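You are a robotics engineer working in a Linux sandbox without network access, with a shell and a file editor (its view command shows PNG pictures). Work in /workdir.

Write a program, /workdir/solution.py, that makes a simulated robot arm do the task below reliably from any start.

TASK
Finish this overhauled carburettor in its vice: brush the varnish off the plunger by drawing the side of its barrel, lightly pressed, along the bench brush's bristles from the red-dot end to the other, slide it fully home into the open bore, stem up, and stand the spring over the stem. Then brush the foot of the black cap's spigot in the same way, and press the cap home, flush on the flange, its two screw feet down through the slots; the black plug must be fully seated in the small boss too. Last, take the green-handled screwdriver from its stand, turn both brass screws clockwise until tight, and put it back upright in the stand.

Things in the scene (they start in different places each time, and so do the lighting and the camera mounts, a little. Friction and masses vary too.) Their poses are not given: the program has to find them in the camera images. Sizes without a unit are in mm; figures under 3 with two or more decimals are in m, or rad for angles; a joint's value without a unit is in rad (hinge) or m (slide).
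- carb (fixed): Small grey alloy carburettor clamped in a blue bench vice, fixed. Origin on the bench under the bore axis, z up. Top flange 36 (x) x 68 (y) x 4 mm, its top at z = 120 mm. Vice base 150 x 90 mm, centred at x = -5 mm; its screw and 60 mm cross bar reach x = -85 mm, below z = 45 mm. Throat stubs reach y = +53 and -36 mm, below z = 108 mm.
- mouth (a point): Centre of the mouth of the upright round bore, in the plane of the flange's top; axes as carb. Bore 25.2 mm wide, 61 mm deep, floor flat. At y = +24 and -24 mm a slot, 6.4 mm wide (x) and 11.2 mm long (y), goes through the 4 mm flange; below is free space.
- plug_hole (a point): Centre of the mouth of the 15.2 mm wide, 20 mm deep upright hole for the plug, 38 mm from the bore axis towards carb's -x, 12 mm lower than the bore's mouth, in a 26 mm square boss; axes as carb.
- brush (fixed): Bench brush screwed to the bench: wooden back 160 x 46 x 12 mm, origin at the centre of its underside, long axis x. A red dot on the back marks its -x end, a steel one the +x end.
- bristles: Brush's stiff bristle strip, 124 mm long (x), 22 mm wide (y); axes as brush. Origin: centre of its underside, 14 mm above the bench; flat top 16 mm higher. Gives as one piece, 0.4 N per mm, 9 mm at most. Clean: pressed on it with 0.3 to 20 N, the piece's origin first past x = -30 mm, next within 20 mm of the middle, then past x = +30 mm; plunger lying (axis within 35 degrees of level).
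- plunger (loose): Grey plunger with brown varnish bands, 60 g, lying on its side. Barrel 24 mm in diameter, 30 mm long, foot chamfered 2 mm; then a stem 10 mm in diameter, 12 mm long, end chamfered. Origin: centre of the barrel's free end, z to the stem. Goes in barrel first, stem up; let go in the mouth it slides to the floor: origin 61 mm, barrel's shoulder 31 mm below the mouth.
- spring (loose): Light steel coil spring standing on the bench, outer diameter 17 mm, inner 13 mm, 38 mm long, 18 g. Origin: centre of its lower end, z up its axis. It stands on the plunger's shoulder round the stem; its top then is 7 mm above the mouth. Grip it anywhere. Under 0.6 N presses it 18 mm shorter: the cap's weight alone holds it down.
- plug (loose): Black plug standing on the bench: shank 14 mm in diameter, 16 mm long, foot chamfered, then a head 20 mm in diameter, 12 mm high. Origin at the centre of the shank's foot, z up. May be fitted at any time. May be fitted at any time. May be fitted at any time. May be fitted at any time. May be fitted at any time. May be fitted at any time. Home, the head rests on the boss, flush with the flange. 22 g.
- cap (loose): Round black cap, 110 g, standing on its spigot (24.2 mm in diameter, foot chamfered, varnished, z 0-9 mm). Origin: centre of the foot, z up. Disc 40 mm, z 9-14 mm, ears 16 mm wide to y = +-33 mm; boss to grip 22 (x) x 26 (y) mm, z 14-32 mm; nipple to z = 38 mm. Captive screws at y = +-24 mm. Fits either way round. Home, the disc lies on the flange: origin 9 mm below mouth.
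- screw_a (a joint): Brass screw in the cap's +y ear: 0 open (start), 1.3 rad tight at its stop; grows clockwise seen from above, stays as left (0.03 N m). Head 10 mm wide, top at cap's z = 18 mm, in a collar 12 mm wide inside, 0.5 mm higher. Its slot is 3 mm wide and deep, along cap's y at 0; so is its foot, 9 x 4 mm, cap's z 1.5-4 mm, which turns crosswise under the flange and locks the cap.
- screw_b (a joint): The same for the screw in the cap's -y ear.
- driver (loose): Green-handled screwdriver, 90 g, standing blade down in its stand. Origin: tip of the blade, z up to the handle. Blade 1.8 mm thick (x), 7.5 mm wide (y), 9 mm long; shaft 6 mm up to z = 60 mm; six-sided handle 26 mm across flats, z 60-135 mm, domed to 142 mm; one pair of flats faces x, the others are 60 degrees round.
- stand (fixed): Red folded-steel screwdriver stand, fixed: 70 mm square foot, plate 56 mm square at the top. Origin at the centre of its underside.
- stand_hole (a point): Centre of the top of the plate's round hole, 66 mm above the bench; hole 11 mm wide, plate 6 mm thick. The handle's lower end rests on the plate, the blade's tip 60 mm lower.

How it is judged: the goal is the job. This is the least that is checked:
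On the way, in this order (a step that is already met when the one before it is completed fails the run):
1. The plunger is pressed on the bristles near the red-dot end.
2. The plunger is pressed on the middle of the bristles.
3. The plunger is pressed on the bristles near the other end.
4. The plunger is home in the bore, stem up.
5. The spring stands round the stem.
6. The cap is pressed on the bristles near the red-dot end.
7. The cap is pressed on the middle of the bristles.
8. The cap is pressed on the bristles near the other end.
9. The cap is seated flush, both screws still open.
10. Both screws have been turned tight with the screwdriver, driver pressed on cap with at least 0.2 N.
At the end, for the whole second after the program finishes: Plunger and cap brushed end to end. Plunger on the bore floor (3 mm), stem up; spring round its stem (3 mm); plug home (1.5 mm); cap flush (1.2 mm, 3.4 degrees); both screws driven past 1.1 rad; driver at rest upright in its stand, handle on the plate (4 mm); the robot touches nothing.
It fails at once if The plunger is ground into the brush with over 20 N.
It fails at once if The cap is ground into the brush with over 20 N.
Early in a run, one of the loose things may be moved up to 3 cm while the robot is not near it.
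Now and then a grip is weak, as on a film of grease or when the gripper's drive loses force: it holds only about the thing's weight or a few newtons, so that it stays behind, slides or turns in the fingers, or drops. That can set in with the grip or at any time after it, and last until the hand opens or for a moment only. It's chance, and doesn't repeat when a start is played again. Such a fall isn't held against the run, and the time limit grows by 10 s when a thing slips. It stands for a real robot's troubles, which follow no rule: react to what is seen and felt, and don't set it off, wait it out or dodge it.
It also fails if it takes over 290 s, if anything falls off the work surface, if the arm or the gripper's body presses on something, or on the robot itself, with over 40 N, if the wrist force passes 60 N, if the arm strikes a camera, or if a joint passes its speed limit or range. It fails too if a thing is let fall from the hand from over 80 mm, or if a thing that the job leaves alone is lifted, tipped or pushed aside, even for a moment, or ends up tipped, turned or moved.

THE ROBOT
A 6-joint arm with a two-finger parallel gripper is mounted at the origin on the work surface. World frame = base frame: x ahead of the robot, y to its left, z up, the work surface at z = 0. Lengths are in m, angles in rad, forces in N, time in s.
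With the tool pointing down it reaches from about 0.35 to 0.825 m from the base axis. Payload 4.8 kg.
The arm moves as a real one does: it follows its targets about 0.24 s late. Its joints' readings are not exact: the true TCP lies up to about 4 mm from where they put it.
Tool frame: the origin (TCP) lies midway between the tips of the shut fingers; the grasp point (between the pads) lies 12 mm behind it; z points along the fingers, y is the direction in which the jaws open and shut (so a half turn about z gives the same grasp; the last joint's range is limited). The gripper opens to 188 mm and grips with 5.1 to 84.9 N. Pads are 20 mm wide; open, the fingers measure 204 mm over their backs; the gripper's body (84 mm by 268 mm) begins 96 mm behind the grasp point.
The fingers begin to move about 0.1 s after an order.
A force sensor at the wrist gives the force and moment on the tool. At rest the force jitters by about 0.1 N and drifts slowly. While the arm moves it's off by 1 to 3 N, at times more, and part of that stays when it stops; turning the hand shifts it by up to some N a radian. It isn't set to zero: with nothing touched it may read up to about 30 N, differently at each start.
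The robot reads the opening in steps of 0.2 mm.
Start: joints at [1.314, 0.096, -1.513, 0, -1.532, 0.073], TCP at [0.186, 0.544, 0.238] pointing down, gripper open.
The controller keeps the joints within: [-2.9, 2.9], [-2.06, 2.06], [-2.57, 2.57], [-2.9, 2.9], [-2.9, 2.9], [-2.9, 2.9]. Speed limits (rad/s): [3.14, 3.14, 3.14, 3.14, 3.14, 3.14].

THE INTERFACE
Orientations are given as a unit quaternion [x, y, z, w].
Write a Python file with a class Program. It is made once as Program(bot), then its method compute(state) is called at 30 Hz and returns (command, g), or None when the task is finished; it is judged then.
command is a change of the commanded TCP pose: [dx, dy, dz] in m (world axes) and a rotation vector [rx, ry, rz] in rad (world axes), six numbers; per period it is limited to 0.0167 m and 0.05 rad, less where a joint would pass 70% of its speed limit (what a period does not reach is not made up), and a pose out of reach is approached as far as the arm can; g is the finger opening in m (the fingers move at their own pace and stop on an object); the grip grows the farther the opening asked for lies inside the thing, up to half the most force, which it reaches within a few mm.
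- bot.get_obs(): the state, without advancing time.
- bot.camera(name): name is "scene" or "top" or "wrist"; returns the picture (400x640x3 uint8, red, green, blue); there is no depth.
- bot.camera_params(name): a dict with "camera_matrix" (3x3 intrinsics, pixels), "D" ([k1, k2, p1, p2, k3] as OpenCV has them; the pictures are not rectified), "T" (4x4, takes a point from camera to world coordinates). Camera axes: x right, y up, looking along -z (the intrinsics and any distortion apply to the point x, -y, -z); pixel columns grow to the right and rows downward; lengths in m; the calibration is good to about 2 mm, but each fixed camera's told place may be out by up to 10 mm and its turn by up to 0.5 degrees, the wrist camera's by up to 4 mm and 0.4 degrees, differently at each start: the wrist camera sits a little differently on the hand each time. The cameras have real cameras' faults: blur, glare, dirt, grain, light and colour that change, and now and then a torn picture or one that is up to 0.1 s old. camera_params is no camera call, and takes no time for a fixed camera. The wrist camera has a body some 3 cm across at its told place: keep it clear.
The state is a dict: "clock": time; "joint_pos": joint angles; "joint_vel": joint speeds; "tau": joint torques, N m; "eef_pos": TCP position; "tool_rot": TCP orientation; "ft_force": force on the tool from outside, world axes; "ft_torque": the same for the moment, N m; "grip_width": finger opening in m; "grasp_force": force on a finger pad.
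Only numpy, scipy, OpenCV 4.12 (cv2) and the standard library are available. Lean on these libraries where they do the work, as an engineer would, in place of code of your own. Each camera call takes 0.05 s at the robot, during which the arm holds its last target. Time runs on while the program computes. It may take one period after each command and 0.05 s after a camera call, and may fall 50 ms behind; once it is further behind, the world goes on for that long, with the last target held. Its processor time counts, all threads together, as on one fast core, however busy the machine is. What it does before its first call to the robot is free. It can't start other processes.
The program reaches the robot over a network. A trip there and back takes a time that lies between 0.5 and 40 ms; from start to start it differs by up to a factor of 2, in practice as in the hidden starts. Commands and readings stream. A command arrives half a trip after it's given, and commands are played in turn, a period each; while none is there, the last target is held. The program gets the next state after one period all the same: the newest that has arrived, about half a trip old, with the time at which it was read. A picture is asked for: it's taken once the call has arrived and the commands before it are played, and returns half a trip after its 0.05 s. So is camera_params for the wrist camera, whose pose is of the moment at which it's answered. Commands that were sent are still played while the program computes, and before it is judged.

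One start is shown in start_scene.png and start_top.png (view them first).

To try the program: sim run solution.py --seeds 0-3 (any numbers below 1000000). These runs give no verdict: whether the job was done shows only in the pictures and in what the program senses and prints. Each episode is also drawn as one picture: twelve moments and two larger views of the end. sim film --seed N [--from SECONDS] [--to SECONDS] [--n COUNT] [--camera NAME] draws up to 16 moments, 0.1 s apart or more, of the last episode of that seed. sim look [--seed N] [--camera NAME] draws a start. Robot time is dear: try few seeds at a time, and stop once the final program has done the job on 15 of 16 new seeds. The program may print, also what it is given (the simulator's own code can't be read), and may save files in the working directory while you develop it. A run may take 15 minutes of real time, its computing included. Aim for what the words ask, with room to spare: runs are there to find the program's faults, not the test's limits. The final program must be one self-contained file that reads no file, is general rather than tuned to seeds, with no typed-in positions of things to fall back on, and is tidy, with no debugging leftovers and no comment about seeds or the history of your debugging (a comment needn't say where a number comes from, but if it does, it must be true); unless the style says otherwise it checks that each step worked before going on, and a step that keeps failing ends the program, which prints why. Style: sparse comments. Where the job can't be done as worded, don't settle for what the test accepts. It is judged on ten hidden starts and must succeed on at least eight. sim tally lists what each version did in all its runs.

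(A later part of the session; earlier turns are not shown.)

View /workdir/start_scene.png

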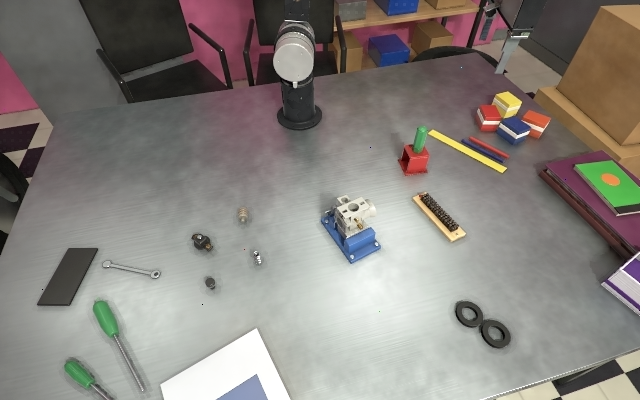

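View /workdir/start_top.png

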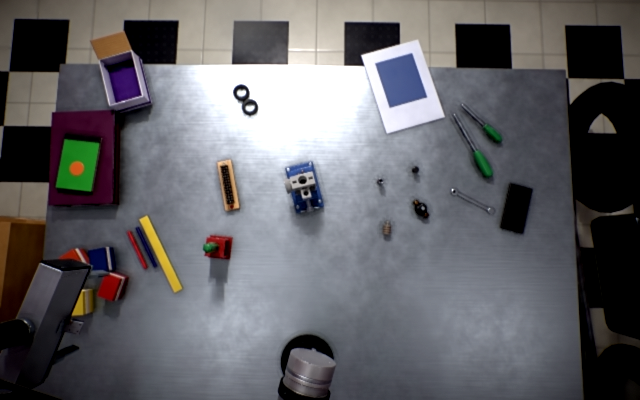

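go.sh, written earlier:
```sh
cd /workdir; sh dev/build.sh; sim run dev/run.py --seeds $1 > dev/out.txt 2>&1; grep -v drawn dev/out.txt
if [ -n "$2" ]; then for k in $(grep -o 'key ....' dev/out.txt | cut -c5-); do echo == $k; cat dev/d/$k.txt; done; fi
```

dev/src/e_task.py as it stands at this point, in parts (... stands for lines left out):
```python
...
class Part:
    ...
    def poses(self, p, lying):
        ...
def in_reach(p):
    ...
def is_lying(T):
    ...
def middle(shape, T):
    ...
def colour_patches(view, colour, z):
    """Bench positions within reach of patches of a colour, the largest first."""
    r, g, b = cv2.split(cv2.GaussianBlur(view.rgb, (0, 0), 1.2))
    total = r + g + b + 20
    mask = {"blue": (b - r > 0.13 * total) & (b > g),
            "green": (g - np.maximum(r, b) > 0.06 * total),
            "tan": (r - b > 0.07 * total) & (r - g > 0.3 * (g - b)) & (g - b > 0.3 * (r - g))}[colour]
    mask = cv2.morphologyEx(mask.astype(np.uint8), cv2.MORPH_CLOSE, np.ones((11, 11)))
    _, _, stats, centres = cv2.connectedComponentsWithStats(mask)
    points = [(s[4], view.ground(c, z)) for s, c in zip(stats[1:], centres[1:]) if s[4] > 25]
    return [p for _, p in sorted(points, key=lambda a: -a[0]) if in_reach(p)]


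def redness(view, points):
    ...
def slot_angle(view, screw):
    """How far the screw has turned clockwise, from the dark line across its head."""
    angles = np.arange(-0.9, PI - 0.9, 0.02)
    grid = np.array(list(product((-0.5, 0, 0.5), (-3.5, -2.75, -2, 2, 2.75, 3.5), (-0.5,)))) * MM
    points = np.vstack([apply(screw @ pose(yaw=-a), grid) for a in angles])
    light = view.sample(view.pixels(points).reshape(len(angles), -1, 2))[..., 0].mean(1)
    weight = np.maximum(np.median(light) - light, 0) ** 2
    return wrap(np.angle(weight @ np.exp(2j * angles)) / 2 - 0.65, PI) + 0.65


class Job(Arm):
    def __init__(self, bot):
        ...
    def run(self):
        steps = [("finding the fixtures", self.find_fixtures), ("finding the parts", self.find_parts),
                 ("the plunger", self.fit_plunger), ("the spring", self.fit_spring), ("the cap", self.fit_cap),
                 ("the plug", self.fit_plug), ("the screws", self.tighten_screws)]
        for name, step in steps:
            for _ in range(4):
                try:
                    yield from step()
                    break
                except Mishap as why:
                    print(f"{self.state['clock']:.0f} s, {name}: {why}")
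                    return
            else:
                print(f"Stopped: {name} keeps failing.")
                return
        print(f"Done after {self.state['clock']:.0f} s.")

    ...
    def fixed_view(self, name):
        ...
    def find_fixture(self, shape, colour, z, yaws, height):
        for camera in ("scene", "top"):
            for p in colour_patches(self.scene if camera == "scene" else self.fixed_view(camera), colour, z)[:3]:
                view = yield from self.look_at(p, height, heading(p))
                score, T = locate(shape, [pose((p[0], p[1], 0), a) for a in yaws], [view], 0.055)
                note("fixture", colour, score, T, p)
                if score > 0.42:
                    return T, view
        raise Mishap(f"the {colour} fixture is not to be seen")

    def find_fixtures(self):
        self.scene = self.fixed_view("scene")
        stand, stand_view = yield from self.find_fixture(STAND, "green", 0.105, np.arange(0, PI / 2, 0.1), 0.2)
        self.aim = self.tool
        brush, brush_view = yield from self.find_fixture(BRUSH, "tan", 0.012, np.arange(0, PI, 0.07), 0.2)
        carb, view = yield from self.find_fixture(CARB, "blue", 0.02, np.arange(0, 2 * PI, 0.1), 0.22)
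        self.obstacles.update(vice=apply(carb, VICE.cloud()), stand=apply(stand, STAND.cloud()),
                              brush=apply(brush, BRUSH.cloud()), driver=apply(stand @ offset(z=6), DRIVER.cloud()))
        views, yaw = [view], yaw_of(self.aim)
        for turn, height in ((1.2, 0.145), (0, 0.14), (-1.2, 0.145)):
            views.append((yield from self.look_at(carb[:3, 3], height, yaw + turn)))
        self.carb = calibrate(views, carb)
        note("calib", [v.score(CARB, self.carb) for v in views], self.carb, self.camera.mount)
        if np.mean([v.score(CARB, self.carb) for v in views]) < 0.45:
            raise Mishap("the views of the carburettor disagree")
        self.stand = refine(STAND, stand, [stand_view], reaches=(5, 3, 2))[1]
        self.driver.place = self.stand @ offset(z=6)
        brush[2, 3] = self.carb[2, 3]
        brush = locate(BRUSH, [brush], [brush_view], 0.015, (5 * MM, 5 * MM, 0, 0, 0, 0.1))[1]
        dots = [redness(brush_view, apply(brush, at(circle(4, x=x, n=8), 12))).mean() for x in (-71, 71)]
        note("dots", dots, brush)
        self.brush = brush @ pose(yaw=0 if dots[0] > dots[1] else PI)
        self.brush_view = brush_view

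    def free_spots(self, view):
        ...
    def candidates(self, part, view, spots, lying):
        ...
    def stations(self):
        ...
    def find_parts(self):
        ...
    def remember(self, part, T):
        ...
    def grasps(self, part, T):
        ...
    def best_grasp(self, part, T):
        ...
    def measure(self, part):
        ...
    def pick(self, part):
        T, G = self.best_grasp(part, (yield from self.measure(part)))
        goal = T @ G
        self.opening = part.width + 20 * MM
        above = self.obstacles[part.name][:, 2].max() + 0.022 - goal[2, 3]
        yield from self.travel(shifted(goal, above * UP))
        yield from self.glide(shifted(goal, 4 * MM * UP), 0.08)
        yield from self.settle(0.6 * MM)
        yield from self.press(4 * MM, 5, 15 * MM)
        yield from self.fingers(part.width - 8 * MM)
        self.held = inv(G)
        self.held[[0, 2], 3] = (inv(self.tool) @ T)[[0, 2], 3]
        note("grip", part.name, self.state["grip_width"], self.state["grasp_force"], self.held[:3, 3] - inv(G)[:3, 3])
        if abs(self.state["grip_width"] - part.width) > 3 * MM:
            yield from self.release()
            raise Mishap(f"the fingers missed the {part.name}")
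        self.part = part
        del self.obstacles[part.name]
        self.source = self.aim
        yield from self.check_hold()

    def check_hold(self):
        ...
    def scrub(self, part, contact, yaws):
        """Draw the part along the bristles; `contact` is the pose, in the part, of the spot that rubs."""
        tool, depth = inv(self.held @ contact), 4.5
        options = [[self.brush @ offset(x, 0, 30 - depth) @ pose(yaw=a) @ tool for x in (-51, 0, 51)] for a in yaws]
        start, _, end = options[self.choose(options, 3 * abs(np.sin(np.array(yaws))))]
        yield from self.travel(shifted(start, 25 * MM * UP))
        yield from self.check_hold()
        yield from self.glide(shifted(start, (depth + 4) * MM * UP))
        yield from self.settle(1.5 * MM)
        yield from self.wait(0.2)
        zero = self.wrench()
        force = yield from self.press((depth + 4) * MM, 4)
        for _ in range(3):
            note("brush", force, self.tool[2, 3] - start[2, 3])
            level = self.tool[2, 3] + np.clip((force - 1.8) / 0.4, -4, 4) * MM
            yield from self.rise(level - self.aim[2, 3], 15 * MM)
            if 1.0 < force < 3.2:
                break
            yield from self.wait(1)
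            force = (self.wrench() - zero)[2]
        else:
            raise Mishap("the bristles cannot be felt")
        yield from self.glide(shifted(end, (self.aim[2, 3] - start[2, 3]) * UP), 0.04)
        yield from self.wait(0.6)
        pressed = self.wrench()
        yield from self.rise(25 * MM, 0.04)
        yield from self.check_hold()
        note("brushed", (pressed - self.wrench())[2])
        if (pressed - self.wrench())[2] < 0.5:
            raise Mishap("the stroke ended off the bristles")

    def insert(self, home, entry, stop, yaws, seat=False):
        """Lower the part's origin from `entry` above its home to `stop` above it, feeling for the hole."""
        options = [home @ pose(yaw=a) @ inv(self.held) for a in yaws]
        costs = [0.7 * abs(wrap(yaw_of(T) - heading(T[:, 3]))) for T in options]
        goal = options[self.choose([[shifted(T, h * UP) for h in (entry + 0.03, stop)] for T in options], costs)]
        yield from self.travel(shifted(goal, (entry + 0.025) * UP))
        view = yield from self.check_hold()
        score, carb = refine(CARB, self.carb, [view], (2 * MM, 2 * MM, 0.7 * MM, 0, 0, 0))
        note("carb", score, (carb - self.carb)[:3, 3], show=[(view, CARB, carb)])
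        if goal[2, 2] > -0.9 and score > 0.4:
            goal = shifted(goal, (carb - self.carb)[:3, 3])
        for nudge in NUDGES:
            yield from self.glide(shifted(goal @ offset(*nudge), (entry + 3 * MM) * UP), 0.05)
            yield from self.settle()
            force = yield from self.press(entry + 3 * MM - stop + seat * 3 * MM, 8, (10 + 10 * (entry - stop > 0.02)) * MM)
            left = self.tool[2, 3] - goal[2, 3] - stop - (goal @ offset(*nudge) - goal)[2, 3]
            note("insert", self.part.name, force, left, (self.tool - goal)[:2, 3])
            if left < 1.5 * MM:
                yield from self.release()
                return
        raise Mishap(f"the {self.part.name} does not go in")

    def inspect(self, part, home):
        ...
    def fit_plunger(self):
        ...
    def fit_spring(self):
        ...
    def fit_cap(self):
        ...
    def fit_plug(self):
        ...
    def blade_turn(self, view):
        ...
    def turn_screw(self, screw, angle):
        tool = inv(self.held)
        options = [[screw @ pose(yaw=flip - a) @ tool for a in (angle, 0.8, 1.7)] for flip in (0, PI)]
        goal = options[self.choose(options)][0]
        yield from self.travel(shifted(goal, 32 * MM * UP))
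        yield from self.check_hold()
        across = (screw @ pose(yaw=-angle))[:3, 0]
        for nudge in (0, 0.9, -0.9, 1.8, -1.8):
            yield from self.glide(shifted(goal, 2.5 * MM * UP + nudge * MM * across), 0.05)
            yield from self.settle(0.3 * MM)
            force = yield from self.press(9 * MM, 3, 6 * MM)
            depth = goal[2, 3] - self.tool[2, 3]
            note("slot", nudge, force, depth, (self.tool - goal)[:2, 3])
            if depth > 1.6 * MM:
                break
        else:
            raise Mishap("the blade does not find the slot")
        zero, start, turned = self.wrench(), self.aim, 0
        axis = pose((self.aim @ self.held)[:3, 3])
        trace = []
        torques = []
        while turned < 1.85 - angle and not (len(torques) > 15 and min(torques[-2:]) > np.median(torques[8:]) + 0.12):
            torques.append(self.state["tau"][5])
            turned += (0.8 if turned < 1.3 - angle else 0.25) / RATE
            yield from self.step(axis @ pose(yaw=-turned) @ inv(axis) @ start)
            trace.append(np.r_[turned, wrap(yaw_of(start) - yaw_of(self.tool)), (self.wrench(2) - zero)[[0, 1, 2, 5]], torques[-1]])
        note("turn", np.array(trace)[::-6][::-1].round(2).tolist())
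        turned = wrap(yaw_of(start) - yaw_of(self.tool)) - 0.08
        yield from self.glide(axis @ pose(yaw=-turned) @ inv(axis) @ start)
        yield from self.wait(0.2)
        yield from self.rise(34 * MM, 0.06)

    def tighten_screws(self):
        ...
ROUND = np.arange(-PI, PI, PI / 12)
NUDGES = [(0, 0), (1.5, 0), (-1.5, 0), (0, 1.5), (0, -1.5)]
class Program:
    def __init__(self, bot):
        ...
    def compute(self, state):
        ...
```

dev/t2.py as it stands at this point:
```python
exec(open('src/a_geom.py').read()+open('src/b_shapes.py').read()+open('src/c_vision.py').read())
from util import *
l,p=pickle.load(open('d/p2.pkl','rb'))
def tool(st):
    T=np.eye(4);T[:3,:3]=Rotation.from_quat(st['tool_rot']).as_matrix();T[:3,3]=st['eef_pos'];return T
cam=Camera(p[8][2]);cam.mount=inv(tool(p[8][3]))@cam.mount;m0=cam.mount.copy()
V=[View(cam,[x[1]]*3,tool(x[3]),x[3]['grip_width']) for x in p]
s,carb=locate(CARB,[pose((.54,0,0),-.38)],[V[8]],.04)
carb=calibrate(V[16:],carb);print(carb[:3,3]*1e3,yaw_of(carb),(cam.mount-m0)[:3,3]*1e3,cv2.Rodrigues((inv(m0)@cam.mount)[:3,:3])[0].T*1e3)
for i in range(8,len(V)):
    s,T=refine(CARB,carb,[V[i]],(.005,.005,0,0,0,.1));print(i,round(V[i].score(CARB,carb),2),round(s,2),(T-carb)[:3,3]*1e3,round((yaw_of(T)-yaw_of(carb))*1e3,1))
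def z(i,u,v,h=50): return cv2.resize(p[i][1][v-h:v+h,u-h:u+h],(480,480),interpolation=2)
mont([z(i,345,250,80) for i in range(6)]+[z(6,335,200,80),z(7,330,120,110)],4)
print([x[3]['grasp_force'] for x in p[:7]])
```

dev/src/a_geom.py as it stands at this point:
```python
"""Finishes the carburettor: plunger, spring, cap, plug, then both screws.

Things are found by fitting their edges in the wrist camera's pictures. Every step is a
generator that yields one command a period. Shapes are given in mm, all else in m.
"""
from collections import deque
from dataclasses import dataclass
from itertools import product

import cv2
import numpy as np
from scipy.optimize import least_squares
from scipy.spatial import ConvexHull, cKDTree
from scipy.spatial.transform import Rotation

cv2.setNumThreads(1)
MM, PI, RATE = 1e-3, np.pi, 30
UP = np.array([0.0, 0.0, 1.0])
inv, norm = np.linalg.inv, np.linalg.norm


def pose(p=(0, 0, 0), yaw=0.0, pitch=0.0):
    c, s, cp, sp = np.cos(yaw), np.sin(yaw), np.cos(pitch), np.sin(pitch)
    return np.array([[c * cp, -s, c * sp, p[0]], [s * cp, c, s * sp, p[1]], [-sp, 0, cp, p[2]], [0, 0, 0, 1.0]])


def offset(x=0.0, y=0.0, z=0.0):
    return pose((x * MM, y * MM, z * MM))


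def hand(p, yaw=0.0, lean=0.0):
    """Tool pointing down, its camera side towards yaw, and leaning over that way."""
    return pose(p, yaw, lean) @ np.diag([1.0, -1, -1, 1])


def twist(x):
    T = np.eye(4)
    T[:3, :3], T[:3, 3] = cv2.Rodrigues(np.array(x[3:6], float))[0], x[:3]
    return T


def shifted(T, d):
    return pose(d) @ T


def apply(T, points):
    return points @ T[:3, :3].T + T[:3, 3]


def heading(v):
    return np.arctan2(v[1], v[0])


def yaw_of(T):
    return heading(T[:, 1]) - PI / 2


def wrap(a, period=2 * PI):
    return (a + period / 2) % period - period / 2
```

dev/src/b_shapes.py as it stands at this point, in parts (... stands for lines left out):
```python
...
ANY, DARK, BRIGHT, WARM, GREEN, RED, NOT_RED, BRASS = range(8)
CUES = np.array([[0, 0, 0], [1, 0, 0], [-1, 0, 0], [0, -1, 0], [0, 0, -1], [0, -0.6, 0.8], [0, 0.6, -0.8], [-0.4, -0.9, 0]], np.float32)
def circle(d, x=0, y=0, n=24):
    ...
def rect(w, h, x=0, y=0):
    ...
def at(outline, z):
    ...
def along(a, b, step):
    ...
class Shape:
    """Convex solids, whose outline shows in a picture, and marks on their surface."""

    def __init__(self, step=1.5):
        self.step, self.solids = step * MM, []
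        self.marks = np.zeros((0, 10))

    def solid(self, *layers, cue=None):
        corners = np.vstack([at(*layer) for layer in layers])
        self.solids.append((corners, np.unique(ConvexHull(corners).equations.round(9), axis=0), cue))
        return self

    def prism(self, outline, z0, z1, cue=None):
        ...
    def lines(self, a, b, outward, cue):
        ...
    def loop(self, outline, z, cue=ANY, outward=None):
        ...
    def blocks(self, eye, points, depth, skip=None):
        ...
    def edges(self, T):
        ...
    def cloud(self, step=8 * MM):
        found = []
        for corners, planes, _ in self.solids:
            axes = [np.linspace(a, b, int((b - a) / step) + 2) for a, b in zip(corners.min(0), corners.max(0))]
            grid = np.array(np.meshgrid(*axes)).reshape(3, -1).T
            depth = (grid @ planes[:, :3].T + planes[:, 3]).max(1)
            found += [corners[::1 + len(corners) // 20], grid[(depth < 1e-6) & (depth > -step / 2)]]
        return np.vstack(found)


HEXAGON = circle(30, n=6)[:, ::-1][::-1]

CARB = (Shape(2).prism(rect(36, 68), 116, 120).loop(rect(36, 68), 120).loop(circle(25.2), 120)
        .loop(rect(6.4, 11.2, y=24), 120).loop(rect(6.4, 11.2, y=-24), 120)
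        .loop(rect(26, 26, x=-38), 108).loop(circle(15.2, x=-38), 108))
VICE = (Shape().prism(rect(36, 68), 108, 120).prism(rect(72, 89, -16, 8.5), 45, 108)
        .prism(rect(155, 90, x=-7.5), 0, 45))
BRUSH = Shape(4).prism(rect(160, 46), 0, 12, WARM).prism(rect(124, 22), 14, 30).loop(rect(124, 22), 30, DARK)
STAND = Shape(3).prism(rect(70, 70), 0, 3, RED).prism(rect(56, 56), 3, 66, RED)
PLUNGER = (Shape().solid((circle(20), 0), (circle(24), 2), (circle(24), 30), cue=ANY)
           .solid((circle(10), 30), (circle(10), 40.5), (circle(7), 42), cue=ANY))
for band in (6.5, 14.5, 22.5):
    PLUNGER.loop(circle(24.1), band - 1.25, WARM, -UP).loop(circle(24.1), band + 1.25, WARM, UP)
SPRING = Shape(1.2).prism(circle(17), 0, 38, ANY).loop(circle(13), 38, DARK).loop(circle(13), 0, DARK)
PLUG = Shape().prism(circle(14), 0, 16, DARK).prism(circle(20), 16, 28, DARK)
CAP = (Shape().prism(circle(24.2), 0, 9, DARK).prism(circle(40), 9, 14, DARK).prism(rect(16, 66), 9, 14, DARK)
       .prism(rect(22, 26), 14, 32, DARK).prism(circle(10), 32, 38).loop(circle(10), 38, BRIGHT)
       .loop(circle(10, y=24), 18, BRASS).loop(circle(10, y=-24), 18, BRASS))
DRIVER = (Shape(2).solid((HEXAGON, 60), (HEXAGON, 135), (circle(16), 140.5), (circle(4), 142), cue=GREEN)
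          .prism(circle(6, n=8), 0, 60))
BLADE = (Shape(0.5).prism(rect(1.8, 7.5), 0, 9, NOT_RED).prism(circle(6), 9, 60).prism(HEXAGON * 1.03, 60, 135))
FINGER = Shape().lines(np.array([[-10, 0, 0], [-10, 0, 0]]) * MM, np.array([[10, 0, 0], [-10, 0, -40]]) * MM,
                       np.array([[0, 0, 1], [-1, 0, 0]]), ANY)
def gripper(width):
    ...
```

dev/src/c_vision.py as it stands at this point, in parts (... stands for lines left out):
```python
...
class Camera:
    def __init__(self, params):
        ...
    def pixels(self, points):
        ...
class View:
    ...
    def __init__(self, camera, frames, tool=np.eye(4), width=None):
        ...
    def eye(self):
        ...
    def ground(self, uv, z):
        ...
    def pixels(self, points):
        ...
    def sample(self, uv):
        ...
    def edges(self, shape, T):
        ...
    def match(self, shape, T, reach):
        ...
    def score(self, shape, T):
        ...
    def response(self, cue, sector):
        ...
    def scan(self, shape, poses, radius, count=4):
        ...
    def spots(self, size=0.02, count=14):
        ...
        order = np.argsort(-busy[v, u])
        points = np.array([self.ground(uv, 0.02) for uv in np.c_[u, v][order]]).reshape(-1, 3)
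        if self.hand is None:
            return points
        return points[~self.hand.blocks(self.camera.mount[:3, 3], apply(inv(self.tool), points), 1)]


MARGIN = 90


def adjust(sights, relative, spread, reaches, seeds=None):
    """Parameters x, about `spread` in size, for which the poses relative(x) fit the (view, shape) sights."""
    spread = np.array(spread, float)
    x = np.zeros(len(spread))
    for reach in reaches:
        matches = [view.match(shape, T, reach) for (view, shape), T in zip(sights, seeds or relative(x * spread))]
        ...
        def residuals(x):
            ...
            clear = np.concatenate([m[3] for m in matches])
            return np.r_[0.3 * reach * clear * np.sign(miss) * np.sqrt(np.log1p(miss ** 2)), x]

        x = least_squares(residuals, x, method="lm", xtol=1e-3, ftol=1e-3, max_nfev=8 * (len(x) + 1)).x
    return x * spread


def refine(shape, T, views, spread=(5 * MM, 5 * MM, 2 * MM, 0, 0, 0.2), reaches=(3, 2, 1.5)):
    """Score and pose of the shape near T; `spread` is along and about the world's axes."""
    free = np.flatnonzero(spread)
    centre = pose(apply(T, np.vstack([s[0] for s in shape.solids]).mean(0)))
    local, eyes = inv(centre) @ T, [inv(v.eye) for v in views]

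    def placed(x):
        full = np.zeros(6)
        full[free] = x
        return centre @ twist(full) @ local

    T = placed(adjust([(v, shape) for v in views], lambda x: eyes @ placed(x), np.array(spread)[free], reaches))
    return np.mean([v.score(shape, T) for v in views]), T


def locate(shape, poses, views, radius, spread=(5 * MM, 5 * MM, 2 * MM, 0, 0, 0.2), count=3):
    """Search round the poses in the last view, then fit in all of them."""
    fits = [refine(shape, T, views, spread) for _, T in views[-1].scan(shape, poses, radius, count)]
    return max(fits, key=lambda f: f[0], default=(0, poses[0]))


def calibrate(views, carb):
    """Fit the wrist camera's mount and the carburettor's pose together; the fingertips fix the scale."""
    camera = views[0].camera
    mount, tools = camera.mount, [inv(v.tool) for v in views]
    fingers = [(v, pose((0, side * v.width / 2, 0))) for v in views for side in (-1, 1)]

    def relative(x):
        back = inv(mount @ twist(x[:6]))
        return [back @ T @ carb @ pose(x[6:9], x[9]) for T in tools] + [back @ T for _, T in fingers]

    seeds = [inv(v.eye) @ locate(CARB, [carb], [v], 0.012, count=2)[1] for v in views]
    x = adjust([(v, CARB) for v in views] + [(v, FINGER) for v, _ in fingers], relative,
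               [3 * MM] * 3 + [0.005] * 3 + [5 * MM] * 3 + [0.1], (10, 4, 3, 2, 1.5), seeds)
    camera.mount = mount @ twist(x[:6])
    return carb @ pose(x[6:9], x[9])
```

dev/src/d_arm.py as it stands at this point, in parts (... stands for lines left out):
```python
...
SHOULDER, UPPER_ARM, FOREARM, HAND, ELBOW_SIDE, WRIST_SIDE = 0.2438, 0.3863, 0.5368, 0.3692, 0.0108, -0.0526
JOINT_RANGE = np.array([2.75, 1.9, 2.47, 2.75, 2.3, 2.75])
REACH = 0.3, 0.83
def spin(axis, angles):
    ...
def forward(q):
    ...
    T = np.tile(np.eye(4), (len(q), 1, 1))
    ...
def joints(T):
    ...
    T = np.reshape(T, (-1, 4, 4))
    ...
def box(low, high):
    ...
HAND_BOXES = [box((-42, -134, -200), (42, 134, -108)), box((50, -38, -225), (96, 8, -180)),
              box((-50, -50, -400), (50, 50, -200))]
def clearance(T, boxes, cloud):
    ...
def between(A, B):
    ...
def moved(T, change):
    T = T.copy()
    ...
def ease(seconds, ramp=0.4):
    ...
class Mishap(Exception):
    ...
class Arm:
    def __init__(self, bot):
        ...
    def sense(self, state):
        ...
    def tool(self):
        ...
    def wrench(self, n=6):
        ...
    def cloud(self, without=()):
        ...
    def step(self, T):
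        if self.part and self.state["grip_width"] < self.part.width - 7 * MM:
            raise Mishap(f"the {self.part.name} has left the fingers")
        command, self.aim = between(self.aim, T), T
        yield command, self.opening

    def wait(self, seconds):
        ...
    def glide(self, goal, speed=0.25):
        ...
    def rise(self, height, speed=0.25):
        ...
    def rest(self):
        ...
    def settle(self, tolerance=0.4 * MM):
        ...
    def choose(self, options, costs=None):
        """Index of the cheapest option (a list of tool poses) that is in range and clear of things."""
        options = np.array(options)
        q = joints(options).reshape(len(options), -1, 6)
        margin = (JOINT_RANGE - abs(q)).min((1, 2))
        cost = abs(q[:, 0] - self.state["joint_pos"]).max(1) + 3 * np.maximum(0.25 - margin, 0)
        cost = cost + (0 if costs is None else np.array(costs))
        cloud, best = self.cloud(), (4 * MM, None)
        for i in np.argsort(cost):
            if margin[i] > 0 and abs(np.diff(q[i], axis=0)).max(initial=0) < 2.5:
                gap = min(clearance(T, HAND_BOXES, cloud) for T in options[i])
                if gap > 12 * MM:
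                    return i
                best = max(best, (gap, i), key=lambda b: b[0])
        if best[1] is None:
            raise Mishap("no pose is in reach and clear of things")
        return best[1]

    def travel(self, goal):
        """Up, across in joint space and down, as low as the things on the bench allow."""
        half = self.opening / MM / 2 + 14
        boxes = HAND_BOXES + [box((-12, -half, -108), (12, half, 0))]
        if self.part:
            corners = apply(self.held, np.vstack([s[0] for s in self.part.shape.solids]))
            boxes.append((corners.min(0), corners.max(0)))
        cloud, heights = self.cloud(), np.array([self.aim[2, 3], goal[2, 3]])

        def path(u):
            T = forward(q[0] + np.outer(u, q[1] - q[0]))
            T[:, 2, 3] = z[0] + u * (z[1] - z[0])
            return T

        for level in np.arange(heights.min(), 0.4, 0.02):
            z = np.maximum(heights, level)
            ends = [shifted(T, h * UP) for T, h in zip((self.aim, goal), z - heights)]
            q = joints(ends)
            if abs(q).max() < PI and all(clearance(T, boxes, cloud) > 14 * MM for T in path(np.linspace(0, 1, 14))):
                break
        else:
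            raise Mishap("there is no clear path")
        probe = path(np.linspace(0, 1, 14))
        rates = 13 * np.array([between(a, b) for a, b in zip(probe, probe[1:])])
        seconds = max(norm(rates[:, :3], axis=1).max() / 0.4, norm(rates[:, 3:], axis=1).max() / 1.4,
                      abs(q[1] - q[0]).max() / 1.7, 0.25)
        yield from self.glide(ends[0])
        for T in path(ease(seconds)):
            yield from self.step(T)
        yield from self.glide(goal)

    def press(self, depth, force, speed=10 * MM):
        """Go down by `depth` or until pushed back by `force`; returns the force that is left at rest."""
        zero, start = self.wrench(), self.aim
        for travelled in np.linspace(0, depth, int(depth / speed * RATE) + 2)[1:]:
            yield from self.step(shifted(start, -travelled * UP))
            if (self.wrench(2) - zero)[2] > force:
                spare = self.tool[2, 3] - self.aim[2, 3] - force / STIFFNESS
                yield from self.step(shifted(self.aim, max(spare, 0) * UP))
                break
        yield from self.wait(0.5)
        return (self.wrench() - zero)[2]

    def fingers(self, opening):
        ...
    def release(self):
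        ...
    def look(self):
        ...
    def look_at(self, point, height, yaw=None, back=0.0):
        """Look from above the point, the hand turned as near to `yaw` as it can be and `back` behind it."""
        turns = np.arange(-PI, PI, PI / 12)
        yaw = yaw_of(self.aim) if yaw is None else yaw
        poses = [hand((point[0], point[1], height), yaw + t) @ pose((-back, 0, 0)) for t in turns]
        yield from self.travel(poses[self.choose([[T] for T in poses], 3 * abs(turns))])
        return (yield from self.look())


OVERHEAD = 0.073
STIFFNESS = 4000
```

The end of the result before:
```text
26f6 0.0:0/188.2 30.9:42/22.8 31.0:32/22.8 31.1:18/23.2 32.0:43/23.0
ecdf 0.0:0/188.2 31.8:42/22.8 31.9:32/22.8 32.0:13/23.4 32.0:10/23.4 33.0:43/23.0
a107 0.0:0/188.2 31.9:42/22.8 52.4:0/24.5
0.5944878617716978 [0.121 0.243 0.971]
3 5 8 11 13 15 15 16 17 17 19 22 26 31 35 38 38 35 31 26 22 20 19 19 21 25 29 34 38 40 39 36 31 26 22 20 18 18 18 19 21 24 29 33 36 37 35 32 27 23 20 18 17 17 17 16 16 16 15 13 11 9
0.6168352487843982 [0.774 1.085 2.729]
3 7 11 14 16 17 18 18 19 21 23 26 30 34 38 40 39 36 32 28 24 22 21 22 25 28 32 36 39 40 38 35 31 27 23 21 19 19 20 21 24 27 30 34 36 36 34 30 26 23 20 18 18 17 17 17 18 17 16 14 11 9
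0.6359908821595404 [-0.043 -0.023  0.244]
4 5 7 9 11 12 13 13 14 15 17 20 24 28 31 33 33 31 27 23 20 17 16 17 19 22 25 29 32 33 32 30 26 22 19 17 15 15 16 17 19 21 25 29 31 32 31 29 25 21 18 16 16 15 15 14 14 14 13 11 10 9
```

```bash
cd /workdir/dev; cat > src/e_task.py <<'E'
# ---------------------------------------------------------------- task

ROUND = np.arange(-PI, PI, PI / 12)
NUDGES = [(0, 0), (1.5, 0), (-1.5, 0), (0, 1.5), (0, -1.5)]
BRISTLE_RATE, BRUSH_FORCE = 0.4 / MM, 1.8
FIRM_GRIP = 30
SCREW_STOP = 1.3


@dataclass(eq=False)
class Part:
    name: str
    shape: Shape
    width: float
    grip_height: float
    least_score: float
    lying: tuple = None  # on its side: the axis' height, and where along it to grip
    turns: tuple = None  # the only yaws at which it can be gripped standing
    guesses: list = field(default_factory=list)
    last_seen: np.ndarray = None
    source: np.ndarray = None
    disturbed: bool = False
    brushed: bool = False

    def poses(self, p, base, lying):
        """How it may rest round the point p, on a surface at height `base`."""
        if lying:
            return [pose((p[0], p[1], base + self.lying[0] * MM), a, PI / 2) @ pose(-self.shape.middle * UP)
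                    for a in np.arange(0, 2 * PI, PI / 16)]
        yaws = np.arange(0, 2 * PI / len(self.turns), PI / 18) if self.turns else [0]
        return [pose((p[0], p[1], base), a) for a in yaws]


def in_reach(p):
    return (p[..., 0] > 0.15) & (abs(norm(p[..., :2], axis=-1) - np.mean(REACH)) < np.ptp(REACH) / 2)


def is_lying(T):
    return T[2, 2] < 0.5


def colour_patches(view, colour, z):
    """Bench positions within reach of patches of a colour, the largest first."""
    r, g, b = cv2.split(cv2.GaussianBlur(view.rgb, (0, 0), 1.2))
    total = r + g + b + 20
    mask = {"blue": (b - r > 0.13 * total) & (b > g),
            "green": (g - np.maximum(r, b) > 0.06 * total),
            "tan": (r - b > 0.07 * total) & (r - g > 0.3 * (g - b)) & (g - b > 0.3 * (r - g))}[colour]
    mask = cv2.morphologyEx(mask.astype(np.uint8), cv2.MORPH_CLOSE, np.ones((11, 11)))
    _, _, stats, centres = cv2.connectedComponentsWithStats(mask)
    points = [(s[4], view.ground(c, z)) for s, c in zip(stats[1:], centres[1:]) if s[4] > 25]
    return [p for _, p in sorted(points, key=lambda a: -a[0]) if in_reach(p)]


def redness(view, points):
    return view.sample(view.pixels(points)[None])[0] @ -CUES[RED]


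def slot_angle(view, screw):
    """How far the screw has turned clockwise, from the dark line across its head."""
    angles = np.arange(0, PI, PI / 36)
    grid = np.array(list(product((-0.5, 0, 0.5), (-3.5, -2.75, -2, 2, 2.75, 3.5), (-0.5,)))) * MM
    points = np.vstack([apply(screw @ pose(yaw=-a), grid) for a in angles])
    light = view.sample(view.pixels(points).reshape(len(angles), -1, 2))[..., 0].mean(1)
    return wrap(np.angle(-light @ np.exp(2j * angles)) / 2 - SCREW_STOP / 2, PI) + SCREW_STOP / 2


class Job(Arm):
    def __init__(self, bot):
        super().__init__(bot)
        self.plunger = Part("plunger", PLUNGER, 23.5 * MM, 18.5, 0.33, (11.7, 18.5))
        self.spring = Part("spring", SPRING, 16.5 * MM, 27, 0.4, (8.2, 32))
        self.cap = Part("cap", CAP, 22 * MM, 19, 0.38, turns=(PI / 2, -PI / 2))
        self.plug = Part("plug", PLUG, 19.5 * MM, 18.5, 0.5, (9.7, 19))
        self.driver = Part("driver", DRIVER, 26 * MM, 65, 0.45, (13, 85), tuple(PI / 6 + np.arange(6) * PI / 3))
        self.carb = self.brush = self.stand = self.seated_cap = self.first_hold = None
        self.screws = {24: 0.0, -24: 0.0}

    def run(self):
        steps = [("finding the fixtures", self.find_fixtures), ("finding the parts", self.find_parts),
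                 ("the plunger", self.fit_plunger), ("the spring", self.fit_spring), ("the cap", self.fit_cap),
                 ("the plug", self.fit_plug), ("the screws", self.tighten_screws)]
        for name, step in steps:
            for attempt in range(5):
                try:
                    if attempt:
                        yield from self.recover()
                    yield from step()
                    break
                except Mishap as why:
                    print(f"{self.state['clock']:.0f} s, {name}: {why}")
            else:
                print(f"Stopped: {name} keeps failing.")
                return
        print(f"Done after {self.state['clock']:.0f} s.")

    def recover(self):
        """Get the hand empty and clear."""
        part, self.part = self.part, None
        yield from self.wait(0.4)
        if part is None:
            return
        part.disturbed, part.last_seen = True, self.tool[:3, 3]
        if self.state["grip_width"] < part.width - 5 * MM:
            if norm((self.tool - part.source)[:2, 3]) > 0.03:
                part.guesses = []
            self.opening = part.width + 20 * MM
            yield from self.rise(30 * MM)
            return
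        self.part = part
        if part is self.driver:
            yield from self.return_driver()
            return
        if norm((self.aim - part.source)[:2, 3]) > 5 * MM or self.aim[2, 3] > part.source[2, 3] + 18 * MM:
            yield from self.travel(shifted(part.source, 18 * MM * UP))
            yield from self.rest()
        yield from self.press(max(self.aim[2, 3] - part.source[2, 3], 0) + 2 * MM, 3, 20 * MM)
        yield from self.release()
        self.remember(part, part.guesses[0])

    # ---- finding things

    @property
    def bench(self):
        return self.carb[2, 3]

    def find_fixture(self, shape, colour, z, yaws, height):
        for name in ("scene", "top"):
            overview = View(Camera(self.bot.camera_params(name)), [self.bot.camera(name) for _ in range(3)])
            for p in colour_patches(overview, colour, z)[:3]:
                view = yield from self.look_at(p, height, heading(p))
                score, T = locate(shape, [pose((p[0], p[1], 0), a) for a in yaws], [view], 0.06)
                note("fixture", colour, score, T, p)
                if score > 0.42:
                    return T, view
        raise Mishap(f"the {colour} fixture is not to be seen")

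    def find_fixtures(self):
        stand, stand_view = yield from self.find_fixture(STAND, "green", 0.105, np.arange(0, PI / 2, 0.1), 0.2)
        self.aim = self.tool
        brush, brush_view = yield from self.find_fixture(BRUSH, "tan", 0.012, np.arange(0, PI, 0.07), 0.2)
        carb, view = yield from self.find_fixture(CARB, "blue", 0.03, np.arange(0, 2 * PI, 0.1), 0.22)
        self.obstacles.update(vice=apply(carb, VICE.cloud()), stand=apply(stand, STAND.cloud()),
                              brush=apply(brush, BRUSH.cloud()))
        self.remember(self.driver, stand @ offset(z=6))
        views, yaw = [view], facing(self.aim)
        for turn in (1.3, 0, -1.3):
            views.append((yield from self.look_at(carb[:3, 3], 0.145, yaw + turn)))
        self.carb = calibrate(views, carb)
        note("calib", [v.score(CARB, self.carb) for v in views], self.carb, self.camera.mount)
        if np.mean([v.score(CARB, self.carb) for v in views]) < 0.45:
            raise Mishap("the views of the carburettor disagree")
        stand[2, 3] = brush[2, 3] = self.bench
        self.stand = locate(STAND, [stand], [stand_view], 0.015, FLAT)[1]
        self.remember(self.driver, self.stand @ offset(z=6))
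        brush = locate(BRUSH, [brush], [brush_view], 0.015, FLAT)[1]
        dots = [redness(brush_view, apply(brush, at(circle(4, x=x, n=8), 12))).mean() for x in (-71, 71)]
        note("dots", dots, brush)
        self.brush = brush @ pose(yaw=0 if dots[0] > dots[1] else PI)

    def stations(self, near):
        points = [0.57 * np.array([np.cos(a), np.sin(a), 0]) for a in np.arange(-1.1, 1.2, 0.55)]
        return sorted(points, key=lambda p: norm(p[:2] - near[:2]))

    def survey(self, point):
        """A view of the bench round the point, and the small things in it that are not fixtures."""
        self.opening = 0.188
        view = yield from self.look_at(point, 0.21, heading(point))
        spots = view.spots()
        keep = in_reach(spots)
        for shape, T in ((VICE, self.carb), (BRUSH, self.brush), (STAND, self.stand)):
            keep &= ~shape.blocks(apply(inv(T), view.eye[:3, 3]), apply(inv(T), spots), 1.1)
        return view, spots[keep][:24]

    def stances(self, part):
        return [False, True] if part.disturbed and part.lying else [part is self.plunger]

    def candidates(self, part, view, spots, near):
        """Poses at the spots that look like the part; the likeliest, and nearest, first."""
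        fits = []
        for lying in self.stances(part):
            rough = [view.scan(part.shape, part.poses(p, self.bench, lying), 0.022 + part.shape.middle[2] * lying / 3, 1)
                     for p in spots]
            fits += [refine(part.shape, T, [view], FLAT) for _, T in sorted(sum(rough, []), key=lambda f: -f[0])[:4]]
        fits.sort(key=lambda f: 0.7 * norm(f[1][:2, 3] - near[:2]) - f[0])
        note("survey", part.name, [list(f) for f in fits])
        poses = []
        for score, T in fits:
            if score > 0.65 * part.least_score and all(norm((T - other)[:2, 3]) > 0.03 for other in poses):
                poses.append(T)
        return poses

    def find_parts(self):
        fixtures = np.vstack([self.obstacles[name] for name in ("vice", "brush", "stand")])
        free = [p for p in self.stations(self.carb[:, 3]) if norm(fixtures - p, axis=1).min() > 0.1]
        missing, found = [self.cap, self.plug, self.plunger, self.spring], []
        for point in free:
            view, spots = yield from self.survey(point)
            for part in list(missing):
                part.last_seen = np.mean(found or [point], axis=0)
                guesses = self.candidates(part, view, spots, part.last_seen)
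                if guesses:
                    self.remember(part, *guesses)
                    missing.remove(part)
                    found.append(apply(guesses[0], part.shape.middle))
                    spots = spots[norm((spots - found[-1])[:, :2], axis=1) > 0.042]
            if len(missing) < 2:
                return
        raise Mishap("not to be seen: " + ", ".join(part.name for part in missing))

    def remember(self, part, T, *others):
        part.guesses = [T, *others]
        self.obstacles[part.name] = apply(T, part.shape.cloud())

    def measure(self, part, T):
        """The part's pose from two close views, or None if it is not near T."""
        self.remember(part, T, *part.guesses[1:])
        self.opening, centre = 0.08, apply(T, part.shape.middle)
        base = self.bench if is_lying(T) else T[2, 3]
        height = max(self.obstacles[part.name][:, 2].max() + 0.022, self.bench + 0.06)
        yaw = heading(centre) if is_lying(T) else facing(np.matmul(*self.best_grasp(part, T)))
        views = [(yield from self.look_at(centre, height, yaw, OVERHEAD))]
        stances = self.stances(part) if base < self.bench + 0.004 else [False]
        fits = [locate(part.shape, part.poses(centre, base, lying), views, 0.042, FLAT) for lying in stances]
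        note("first", part.name, [list(f) for f in fits])
        if max(f[0] for f in fits) < 0.7 * part.least_score:
            return None
        centre = apply(max(fits, key=lambda f: f[0])[1], part.shape.middle)
        views.append((yield from self.look_at(centre, height)))
        score, T = max((locate(part.shape, [T], views[::-1], 0.004, FLAT if is_lying(T) else UPRIGHT) for _, T in fits),
                       key=lambda f: f[0])
        note("second", part.name, score, T, show=[(v, part.shape, T) for v in views])
        if part is self.driver and not is_lying(T):
            self.stand = refine(STAND, self.stand, views)[1]
        return T if score > part.least_score else None

    def find(self, part):
        for point in [None, part.last_seen] + self.stations(self.carb[:, 3] if part.last_seen is None else part.last_seen)[:3]:
            if point is not None:
                view, spots = yield from self.survey(point)
                others = self.cloud([part.name, "vice", "brush", "stand"])
                spots = spots[cKDTree(others[:, :2]).query(spots[:, :2])[0] > 8 * MM]
                part.guesses = self.candidates(part, view, spots, point)[:2]
            while part.guesses:
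                T = yield from self.measure(part, part.guesses[0])
                if T is not None:
                    self.remember(part, T)
                    return T
                del part.guesses[0], self.obstacles[part.name]
            part.disturbed = True
        raise Mishap(f"the {part.name} is not to be found")

    # ---- handling

    def grasps(self, part, T):
        """Pairs of the part's pose and the tool's pose on it; a lying part is gripped at 45 degrees."""
        if is_lying(T):
            height, where = part.lying
            G = hand(((height - 9.5) * MM, 0, where * MM), 0, -PI / 4)
            ends = [T] + [T @ offset(z=38) @ pose(yaw=PI, pitch=PI)] * (part is self.spring)
            return [(end, G @ pose(yaw=a)) for end in ends for a in (0, PI)]
        G = hand((0, 0, part.grip_height * MM), 0, -PI / 4 if part is self.plunger and not part.brushed else 0)
        if part.turns:
            return [(T, pose(yaw=a) @ G) for a in part.turns]
        return [(T @ pose(yaw=a), G) for a in ROUND]

    def best_grasp(self, part, T):
        options = self.grasps(part, T)
        others, half = self.cloud([part.name]), part.width / MM / 2 + 22
        jaws = [box((-10, -half, -100), (10, half, -12))]
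        costs = [5 * (clearance(T @ G, jaws, others) < 2 * MM) + 2 * (G[0, 0] < 0 and is_lying(T))
                 + 0.5 * abs(wrap(facing(T @ G) - heading(T[:, 3]))) for T, G in options]
        return options[self.choose([[T @ G] for T, G in options], costs)]

    def pick(self, part):
        T, G = self.best_grasp(part, (yield from self.find(part)))
        goal = T @ G
        self.opening = part.width + 20 * MM
        yield from self.travel(shifted(goal, (self.obstacles[part.name][:, 2].max() + 0.022 - goal[2, 3]) * UP))
        yield from self.glide(shifted(goal, 3 * MM * UP), 0.12)
        yield from self.settle(0.8 * MM)
        yield from self.press(3 * MM, 5, 15 * MM)
        yield from self.fingers(part.width - 9 * MM)
        self.held = inv(G)
        self.held[[0, 2], 3] = (inv(self.tool) @ T)[[0, 2], 3]
        note("grip", part.name, self.state["grip_width"], self.state["grasp_force"], self.held[:3, 3] - inv(G)[:3, 3])
        if abs(self.state["grip_width"] - part.width) > 4.5 * MM:
            yield from self.release()
            raise Mishap(f"the fingers missed the {part.name}")
        if part.source is None or goal[2, 3] < 0.1:
            part.source = self.aim
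        self.part = part
        del self.obstacles[part.name]
        yield from self.rise(8 * MM, 0.05)
        self.first_hold = None
        yield from self.check_hold()

    def check_hold(self):
        """Make sure that the grip is firm and the part sits in the fingers as it did."""
        view = yield from self.look()
        part = self.part
        score, seen = locate_in_hand(part.shape, self.held, view)
        change = inv(self.held) @ seen
        note("hold", part.name, view.score(part.shape, view.tool @ self.held), score, change[:3, 3], change[0, 2], self.state["grip_width"],
             self.state["grasp_force"], show=[(view, part.shape, view.tool @ seen)])
        if self.state["grasp_force"] < FIRM_GRIP:
            raise Mishap(f"the grip on the {part.name} is weak")
        if part is self.plunger and abs(change[0, 2]) < 0.3:
            self.held = seen
        return view

    def scrub(self, part, contact, yaws):
        """Draw the part along the bristles; `contact` is the pose, in the part, of the spot that rubs."""
        tool, depth = inv(self.held @ contact), BRUSH_FORCE / BRISTLE_RATE
        top = self.brush @ pose((0, 0, 30 * MM - depth))
        options = [[top @ offset(x) @ pose(yaw=a) @ tool for x in (-50, 0, 50)] for a in yaws]
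        start, _, end = options[self.choose(options, abs(np.cos(np.array(yaws))))]
        yield from self.travel(shifted(start, (depth + 8 * MM) * UP))
        yield from self.check_hold()
        zero = self.wrench()
        force = yield from self.press(depth + 7 * MM, 4, 15 * MM)
        for _ in range(3):
            note("brush", force, self.tool[2, 3] - start[2, 3])
            level = self.tool[2, 3] + np.clip((force - BRUSH_FORCE) / BRISTLE_RATE, -4 * MM, 4 * MM)
            yield from self.rise(level - self.aim[2, 3], 15 * MM)
            if 0.8 < force < 3.2:
                break
            yield from self.wait(1)
            force = (self.wrench() - zero)[2]
        else:
            raise Mishap("the bristles cannot be felt")
        yield from self.glide(shifted(end, (self.aim[2, 3] - start[2, 3]) * UP), 0.05)
        yield from self.wait(0.6)
        pressed = self.wrench()
        yield from self.rise(16 * MM, 0.04)
        yield from self.check_hold()
        note("brushed", (pressed - self.wrench())[2])
        if (pressed - self.wrench())[2] < 0.5:
            raise Mishap("the stroke ended off the bristles")
        part.brushed = True

    def insert(self, home, entry, yaws, hover=3 * MM):
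        """Lower the part, which meets the rim `entry` above its home, as far as the fingertips allow; let go."""
        options = [home @ pose(yaw=a) @ inv(self.held) for a in yaws]
        tips = apply(inv(self.held), at(rect(20, 0), 0))[:, 2].min()
        stop = max(entry + 2 * MM - tips, 0)
        costs = [0.7 * abs(wrap(facing(T) - heading(T[:, 3]))) for T in options]
        yaw = yaws[self.choose([[shifted(T, h * UP) for h in (entry + 0.03, stop)] for T in options], costs)]
        yield from self.travel(shifted(home @ pose(yaw=yaw) @ inv(self.held), (entry + hover + 15 * MM) * UP))
        view = yield from self.check_hold()
        if self.aim[2, 2] > -0.9 and self.part is not self.driver:
            score, carb = refine(CARB, self.carb, [view], (2 * MM, 2 * MM, 0.7 * MM, 0, 0, 0))
            note("carb", score, (carb - self.carb)[:3, 3], show=[(view, CARB, carb)])
            home = shifted(home, (carb - self.carb)[:3, 3] * (score > 0.4))
        for nudge in NUDGES:
            goal = home @ pose(yaw=yaw) @ offset(*nudge) @ inv(self.held)
            yield from self.glide(shifted(goal, (entry + hover) * UP), 0.08)
            yield from self.settle(0.5 * MM)
            if (yield from self.feel_down(goal[2, 3] + max(entry - 5 * MM, stop), 12 * MM)):
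                yield from self.feel_down(goal[2, 3] + stop + 4 * MM * (stop == 0), 40 * MM)
                break
        else:
            raise Mishap(f"the {self.part.name} does not go in")
        if stop == 0:
            force = yield from self.press(8 * MM, 6)
            note("seat", force)
        note("insert", self.part.name, nudge, self.tool[2, 3] - goal[2, 3] - stop, (self.tool - goal)[:2, 3])
        yield from self.release()

    def feel_down(self, level, speed):
        """Go down to the level, giving way sideways to a chamfer; False if the way is blocked."""
        for _ in range(3):
            before = self.tool[2, 3]
            if self.aim[2, 3] > level:
                force = yield from self.press(self.aim[2, 3] - level, 8, speed, 0.3)
                note("feel", force, self.tool[2, 3] - level, (self.tool - self.aim)[:2, 3])
            if self.tool[2, 3] < level + 2 * MM:
                return True
            if before - self.tool[2, 3] < 0.5 * MM:
                break
            yield from self.glide(shifted(self.aim, (self.tool - self.aim)[:3, 3] * [1, 1, 0]))
        return False

    def inspect(self, part, shape, home, spread):
        """Score and pose of the part as it now sits at or above its home."""
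        self.opening, views = 0.08, []
        height = self.bench + 0.172
        for back in (0, OVERHEAD):
            views.append((yield from self.look_at(home[:3, 3], height, back=back)))
        fits = [refine(shape, home @ offset(z=z), views, spread) for z in (0, 5, 10, 16)]
        score, T = max(fits, key=lambda f: f[0])
        note("inspect", part.name, [[s, (F - home)[:3, 3]] for s, F in fits], wrap(yaw_of(T) - yaw_of(home)), show=[(v, shape, T) for v in views])
        return score, T

    # ---- the steps

    def fit_plunger(self):
        yield from self.pick(self.plunger)
        if not self.plunger.brushed:
            yield from self.scrub(self.plunger, pose((12 * MM, 0, 17 * MM), 0, -PI / 2), ROUND)
        home = self.carb @ offset(z=59)
        yield from self.insert(home, 61 * MM, ROUND)
        yield from self.inspect(self.plunger, STEM, home, (MM, MM, 3 * MM, 0, 0, 0))

    def fit_spring(self):
        yield from self.pick(self.spring)
        home = self.carb @ offset(z=89)
        yield from self.insert(home, 31 * MM, ROUND)
        score, T = yield from self.inspect(self.spring, SPRING_TOP, home, (2 * MM, 2 * MM, 3 * MM, 0, 0, 0))
        self.remember(self.spring, home)

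    def fit_cap(self):
        yield from self.pick(self.cap)
        if not self.cap.brushed:
            yield from self.scrub(self.cap, np.eye(4), [0, PI, PI / 2, -PI / 2])
        home = self.carb @ offset(z=111)
        yield from self.insert(home, 9 * MM, [0, PI], 10 * MM)
        score, self.seated_cap = yield from self.inspect(self.cap, CAP, home, UPRIGHT)
        self.remember(self.cap, home)

    def fit_plug(self):
        yield from self.pick(self.plug)
        home = self.carb @ offset(x=-38, z=92)
        yield from self.insert(home, 16 * MM, [0, PI] if self.held[2, 2] < -0.9 else [PI])
        yield from self.inspect(self.plug, PLUG_HEAD, home, (MM, MM, 3 * MM, 0, 0, 0))

    def return_driver(self):
        home = self.stand @ offset(z=6)
        yield from self.insert(home, 60 * MM, ROUND)
        self.remember(self.driver, home)

    def turn_screw(self, y):
        screw, angle = self.seated_cap @ offset(y=y, z=18), self.screws[y]
        screw[2, 3] = self.bench + 129 * MM
        tool = inv(self.held)
        options = [[screw @ pose(yaw=flip - a) @ tool for a in (angle, 0.8, 1.7)] for flip in (0, PI)]
        goal = options[self.choose(options)][0]
        yield from self.travel(shifted(goal, 26 * MM * UP))
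        yield from self.check_hold()
        across = (screw @ pose(yaw=-angle))[:3, 0]
        for nudge in (0, 0.9, -0.9, 1.8, -1.8):
            yield from self.glide(shifted(goal, 3 * MM * UP + nudge * MM * across), 0.06)
            yield from self.settle(0.3 * MM)
            force = yield from self.press(9 * MM, 3, 8 * MM)
            depth = goal[2, 3] - self.tool[2, 3]
            note("slot", nudge, force, depth, (self.tool - goal)[:2, 3])
            if depth > 1.8 * MM:
                break
        else:
            raise Mishap("the blade does not find the slot")
        if force < 1.5:
            raise Mishap("the driver gives way when pressed")
        zero, start, turned = self.wrench(), self.aim, 0
        axis = pose((self.aim @ self.held)[:3, 3])
        trace, torques = [], []
        while turned < 1.85 - angle and not (len(torques) > 15 and min(torques[-2:]) > np.median(torques[8:]) + 0.12):
            torques.append(self.state["tau"][5])
            turned += (0.8 if turned < SCREW_STOP - angle else 0.3) / RATE
            yield from self.step(axis @ pose(yaw=-turned) @ inv(axis) @ start)
            trace.append(np.r_[turned, wrap(yaw_of(start) - yaw_of(self.tool)), (self.wrench(2) - zero)[[2, 5]], torques[-1]])
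        note("turn", np.array(trace)[::-8][::-1].round(2).tolist())
        turned = wrap(yaw_of(start) - yaw_of(self.tool)) - 0.08
        yield from self.glide(axis @ pose(yaw=-turned) @ inv(axis) @ start)
        yield from self.wait(0.2)
        yield from self.rise(30 * MM, 0.08)
        yield from self.glide(self.aim @ offset(x=-22))
        view = yield from self.look()
        _, cap = locate(CAP, [self.seated_cap], [view], 0.002, (MM, MM, 0, 0, 0, 0))
        self.screws[y] = slot_angle(view, cap @ offset(y=y, z=18))
        note("angle", self.screws[y], show=[(view, CAP, cap)])

    def tighten_screws(self):
        yield from self.pick(self.driver)
        if self.held[2, 2] > -0.9:
            yield from self.return_driver()
            yield from self.pick(self.driver)
        yield from self.rise(62 * MM, 0.1)
        yield from self.glide(self.aim @ offset(x=16))
        view = yield from self.look()
        turns = [self.held @ pose(yaw=a) for a in (0, PI / 3, -PI / 3)]
        note("blade", [view.score(BLADE, view.tool @ T) for T in turns], show=[(view, BLADE, view.tool @ T) for T in turns])
        self.held = max(turns, key=lambda T: view.score(BLADE, view.tool @ T))
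        for y in self.screws:
            yield from self.turn_screw(y)
        yield from self.return_driver()
        yield from self.rise(0.1)
        view = yield from self.look()
        note("back", *locate(DRIVER, self.driver.poses(self.stand[:, 3], self.stand[2, 3] + 6 * MM, False), [view], 0.005))


class Program:
    def __init__(self, bot):
        self.job = Job(bot)
        self.steps = self.job.run()

    def compute(self, state):
        self.job.sense(state)
        return next(self.steps, None)
E
python3 - <<'E'
import re
def sub(f,*pairs):
    s=open(f).read()
    for a,b in pairs:
        assert a in s,(f,a); s=s.replace(a,b)
    open(f,'w').write(s)
sub('src/a_geom.py',("import dataclass","import dataclass, field"),("def wrap(","def facing(tool):\n    return heading(tool[:, 1]) + PI / 2\n\n\ndef wrap("))
sub('src/b_shapes.py',("""for band in (6.5, 14.5, 22.5):
    PLUNGER.loop(circle(24.1), band - 1.25, WARM, -UP).loop(circle(24.1), band + 1.25, WARM, UP)
""","""for band in (7.7, 14.7, 22.3):
    PLUNGER.loop(circle(24.1), band - 1.6, WARM, -UP).loop(circle(24.1), band + 1.6, WARM, UP)
STEM = Shape(0.8).loop(circle(9.5), 41)
"""),("PLUG = ","SPRING_TOP = Shape(1).loop(circle(16.5), 38, BRIGHT).loop(circle(13), 38, DARK)\nPLUG_HEAD = Shape(1).prism(circle(19.7), 16, 28, DARK)\nPLUG = "),
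("    def solid(self","""    @property
    def middle(self):
        points = np.vstack([self.marks[:, :3]] + [s[0] for s in self.solids])
        return (points.min(0) + points.max(0)) / 2

    def solid(self"""))
sub('src/c_vision.py',("apply(T, np.vstack([s[0] for s in shape.solids]).mean(0))","apply(T, shape.middle)"),
("spread=(5 * MM, 5 * MM, 2 * MM, 0, 0, 0.2)","spread=UPRIGHT"),
("MARGIN = 90\n","MARGIN = 90\nFLAT, UPRIGHT = (5 * MM, 5 * MM, 0, 0, 0, 0.2), (5 * MM, 5 * MM, 2 * MM, 0, 0, 0.2)\n"),
("def calibrate(",'''def locate_in_hand(shape, held, view):
    """Score and pose, in the tool, of a part that may have slid or pivoted between the pads."""
    pivot = pose((0, 0, apply(inv(held), -6 * MM * UP)[2]))
    across = inv(held)[:3, 1]
    pivot = pivot @ pose(yaw=heading(across) - PI / 2)
    to_camera = inv(view.camera.mount)

    def placed(x, start):
        return start @ pivot @ pose((x[0], 0, x[1]), 0, x[2]) @ inv(pivot)

    fits = []
    for tilt in (0, -0.12, 0.12):
        start = placed((0, 0, tilt), held)
        T = placed(adjust([(view, shape)], lambda x: [to_camera @ placed(x, start)], (1.5 * MM, MM, 0.1), (3, 2, 1.5)), start)
        fits.append((view.score(shape, view.tool @ T), T))
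    return max(fits, key=lambda f: f[0])


def calibrate('''))
sub('src/d_arm.py',("yaw = yaw_of(self.aim) if","yaw = facing(self.aim) if"),
("speed=10 * MM):","speed=10 * MM, pause=0.5):"),("        yield from self.wait(0.5)\n        return (self.wrench() - zero)","        yield from self.wait(pause)\n        return (self.wrench() - zero)"),
("margin = (JOINT_RANGE - abs(q)).min((1, 2))","margin = np.minimum((JOINT_RANGE - abs(q)).min((1, 2)), -q[..., 2].max(1) - 0.55)"),
("for level in np.arange(heights.min(), 0.4, 0.02):","lowest = 0.05 + (boxes[-1][1][2] if self.part else 0)\n        for level in np.arange(max(heights.min(), lowest), 0.4, 0.015):"),
("self.part.width - 7 * MM","self.part.width - 6 * MM"))
E
time sh go.sh 0-3 v
```

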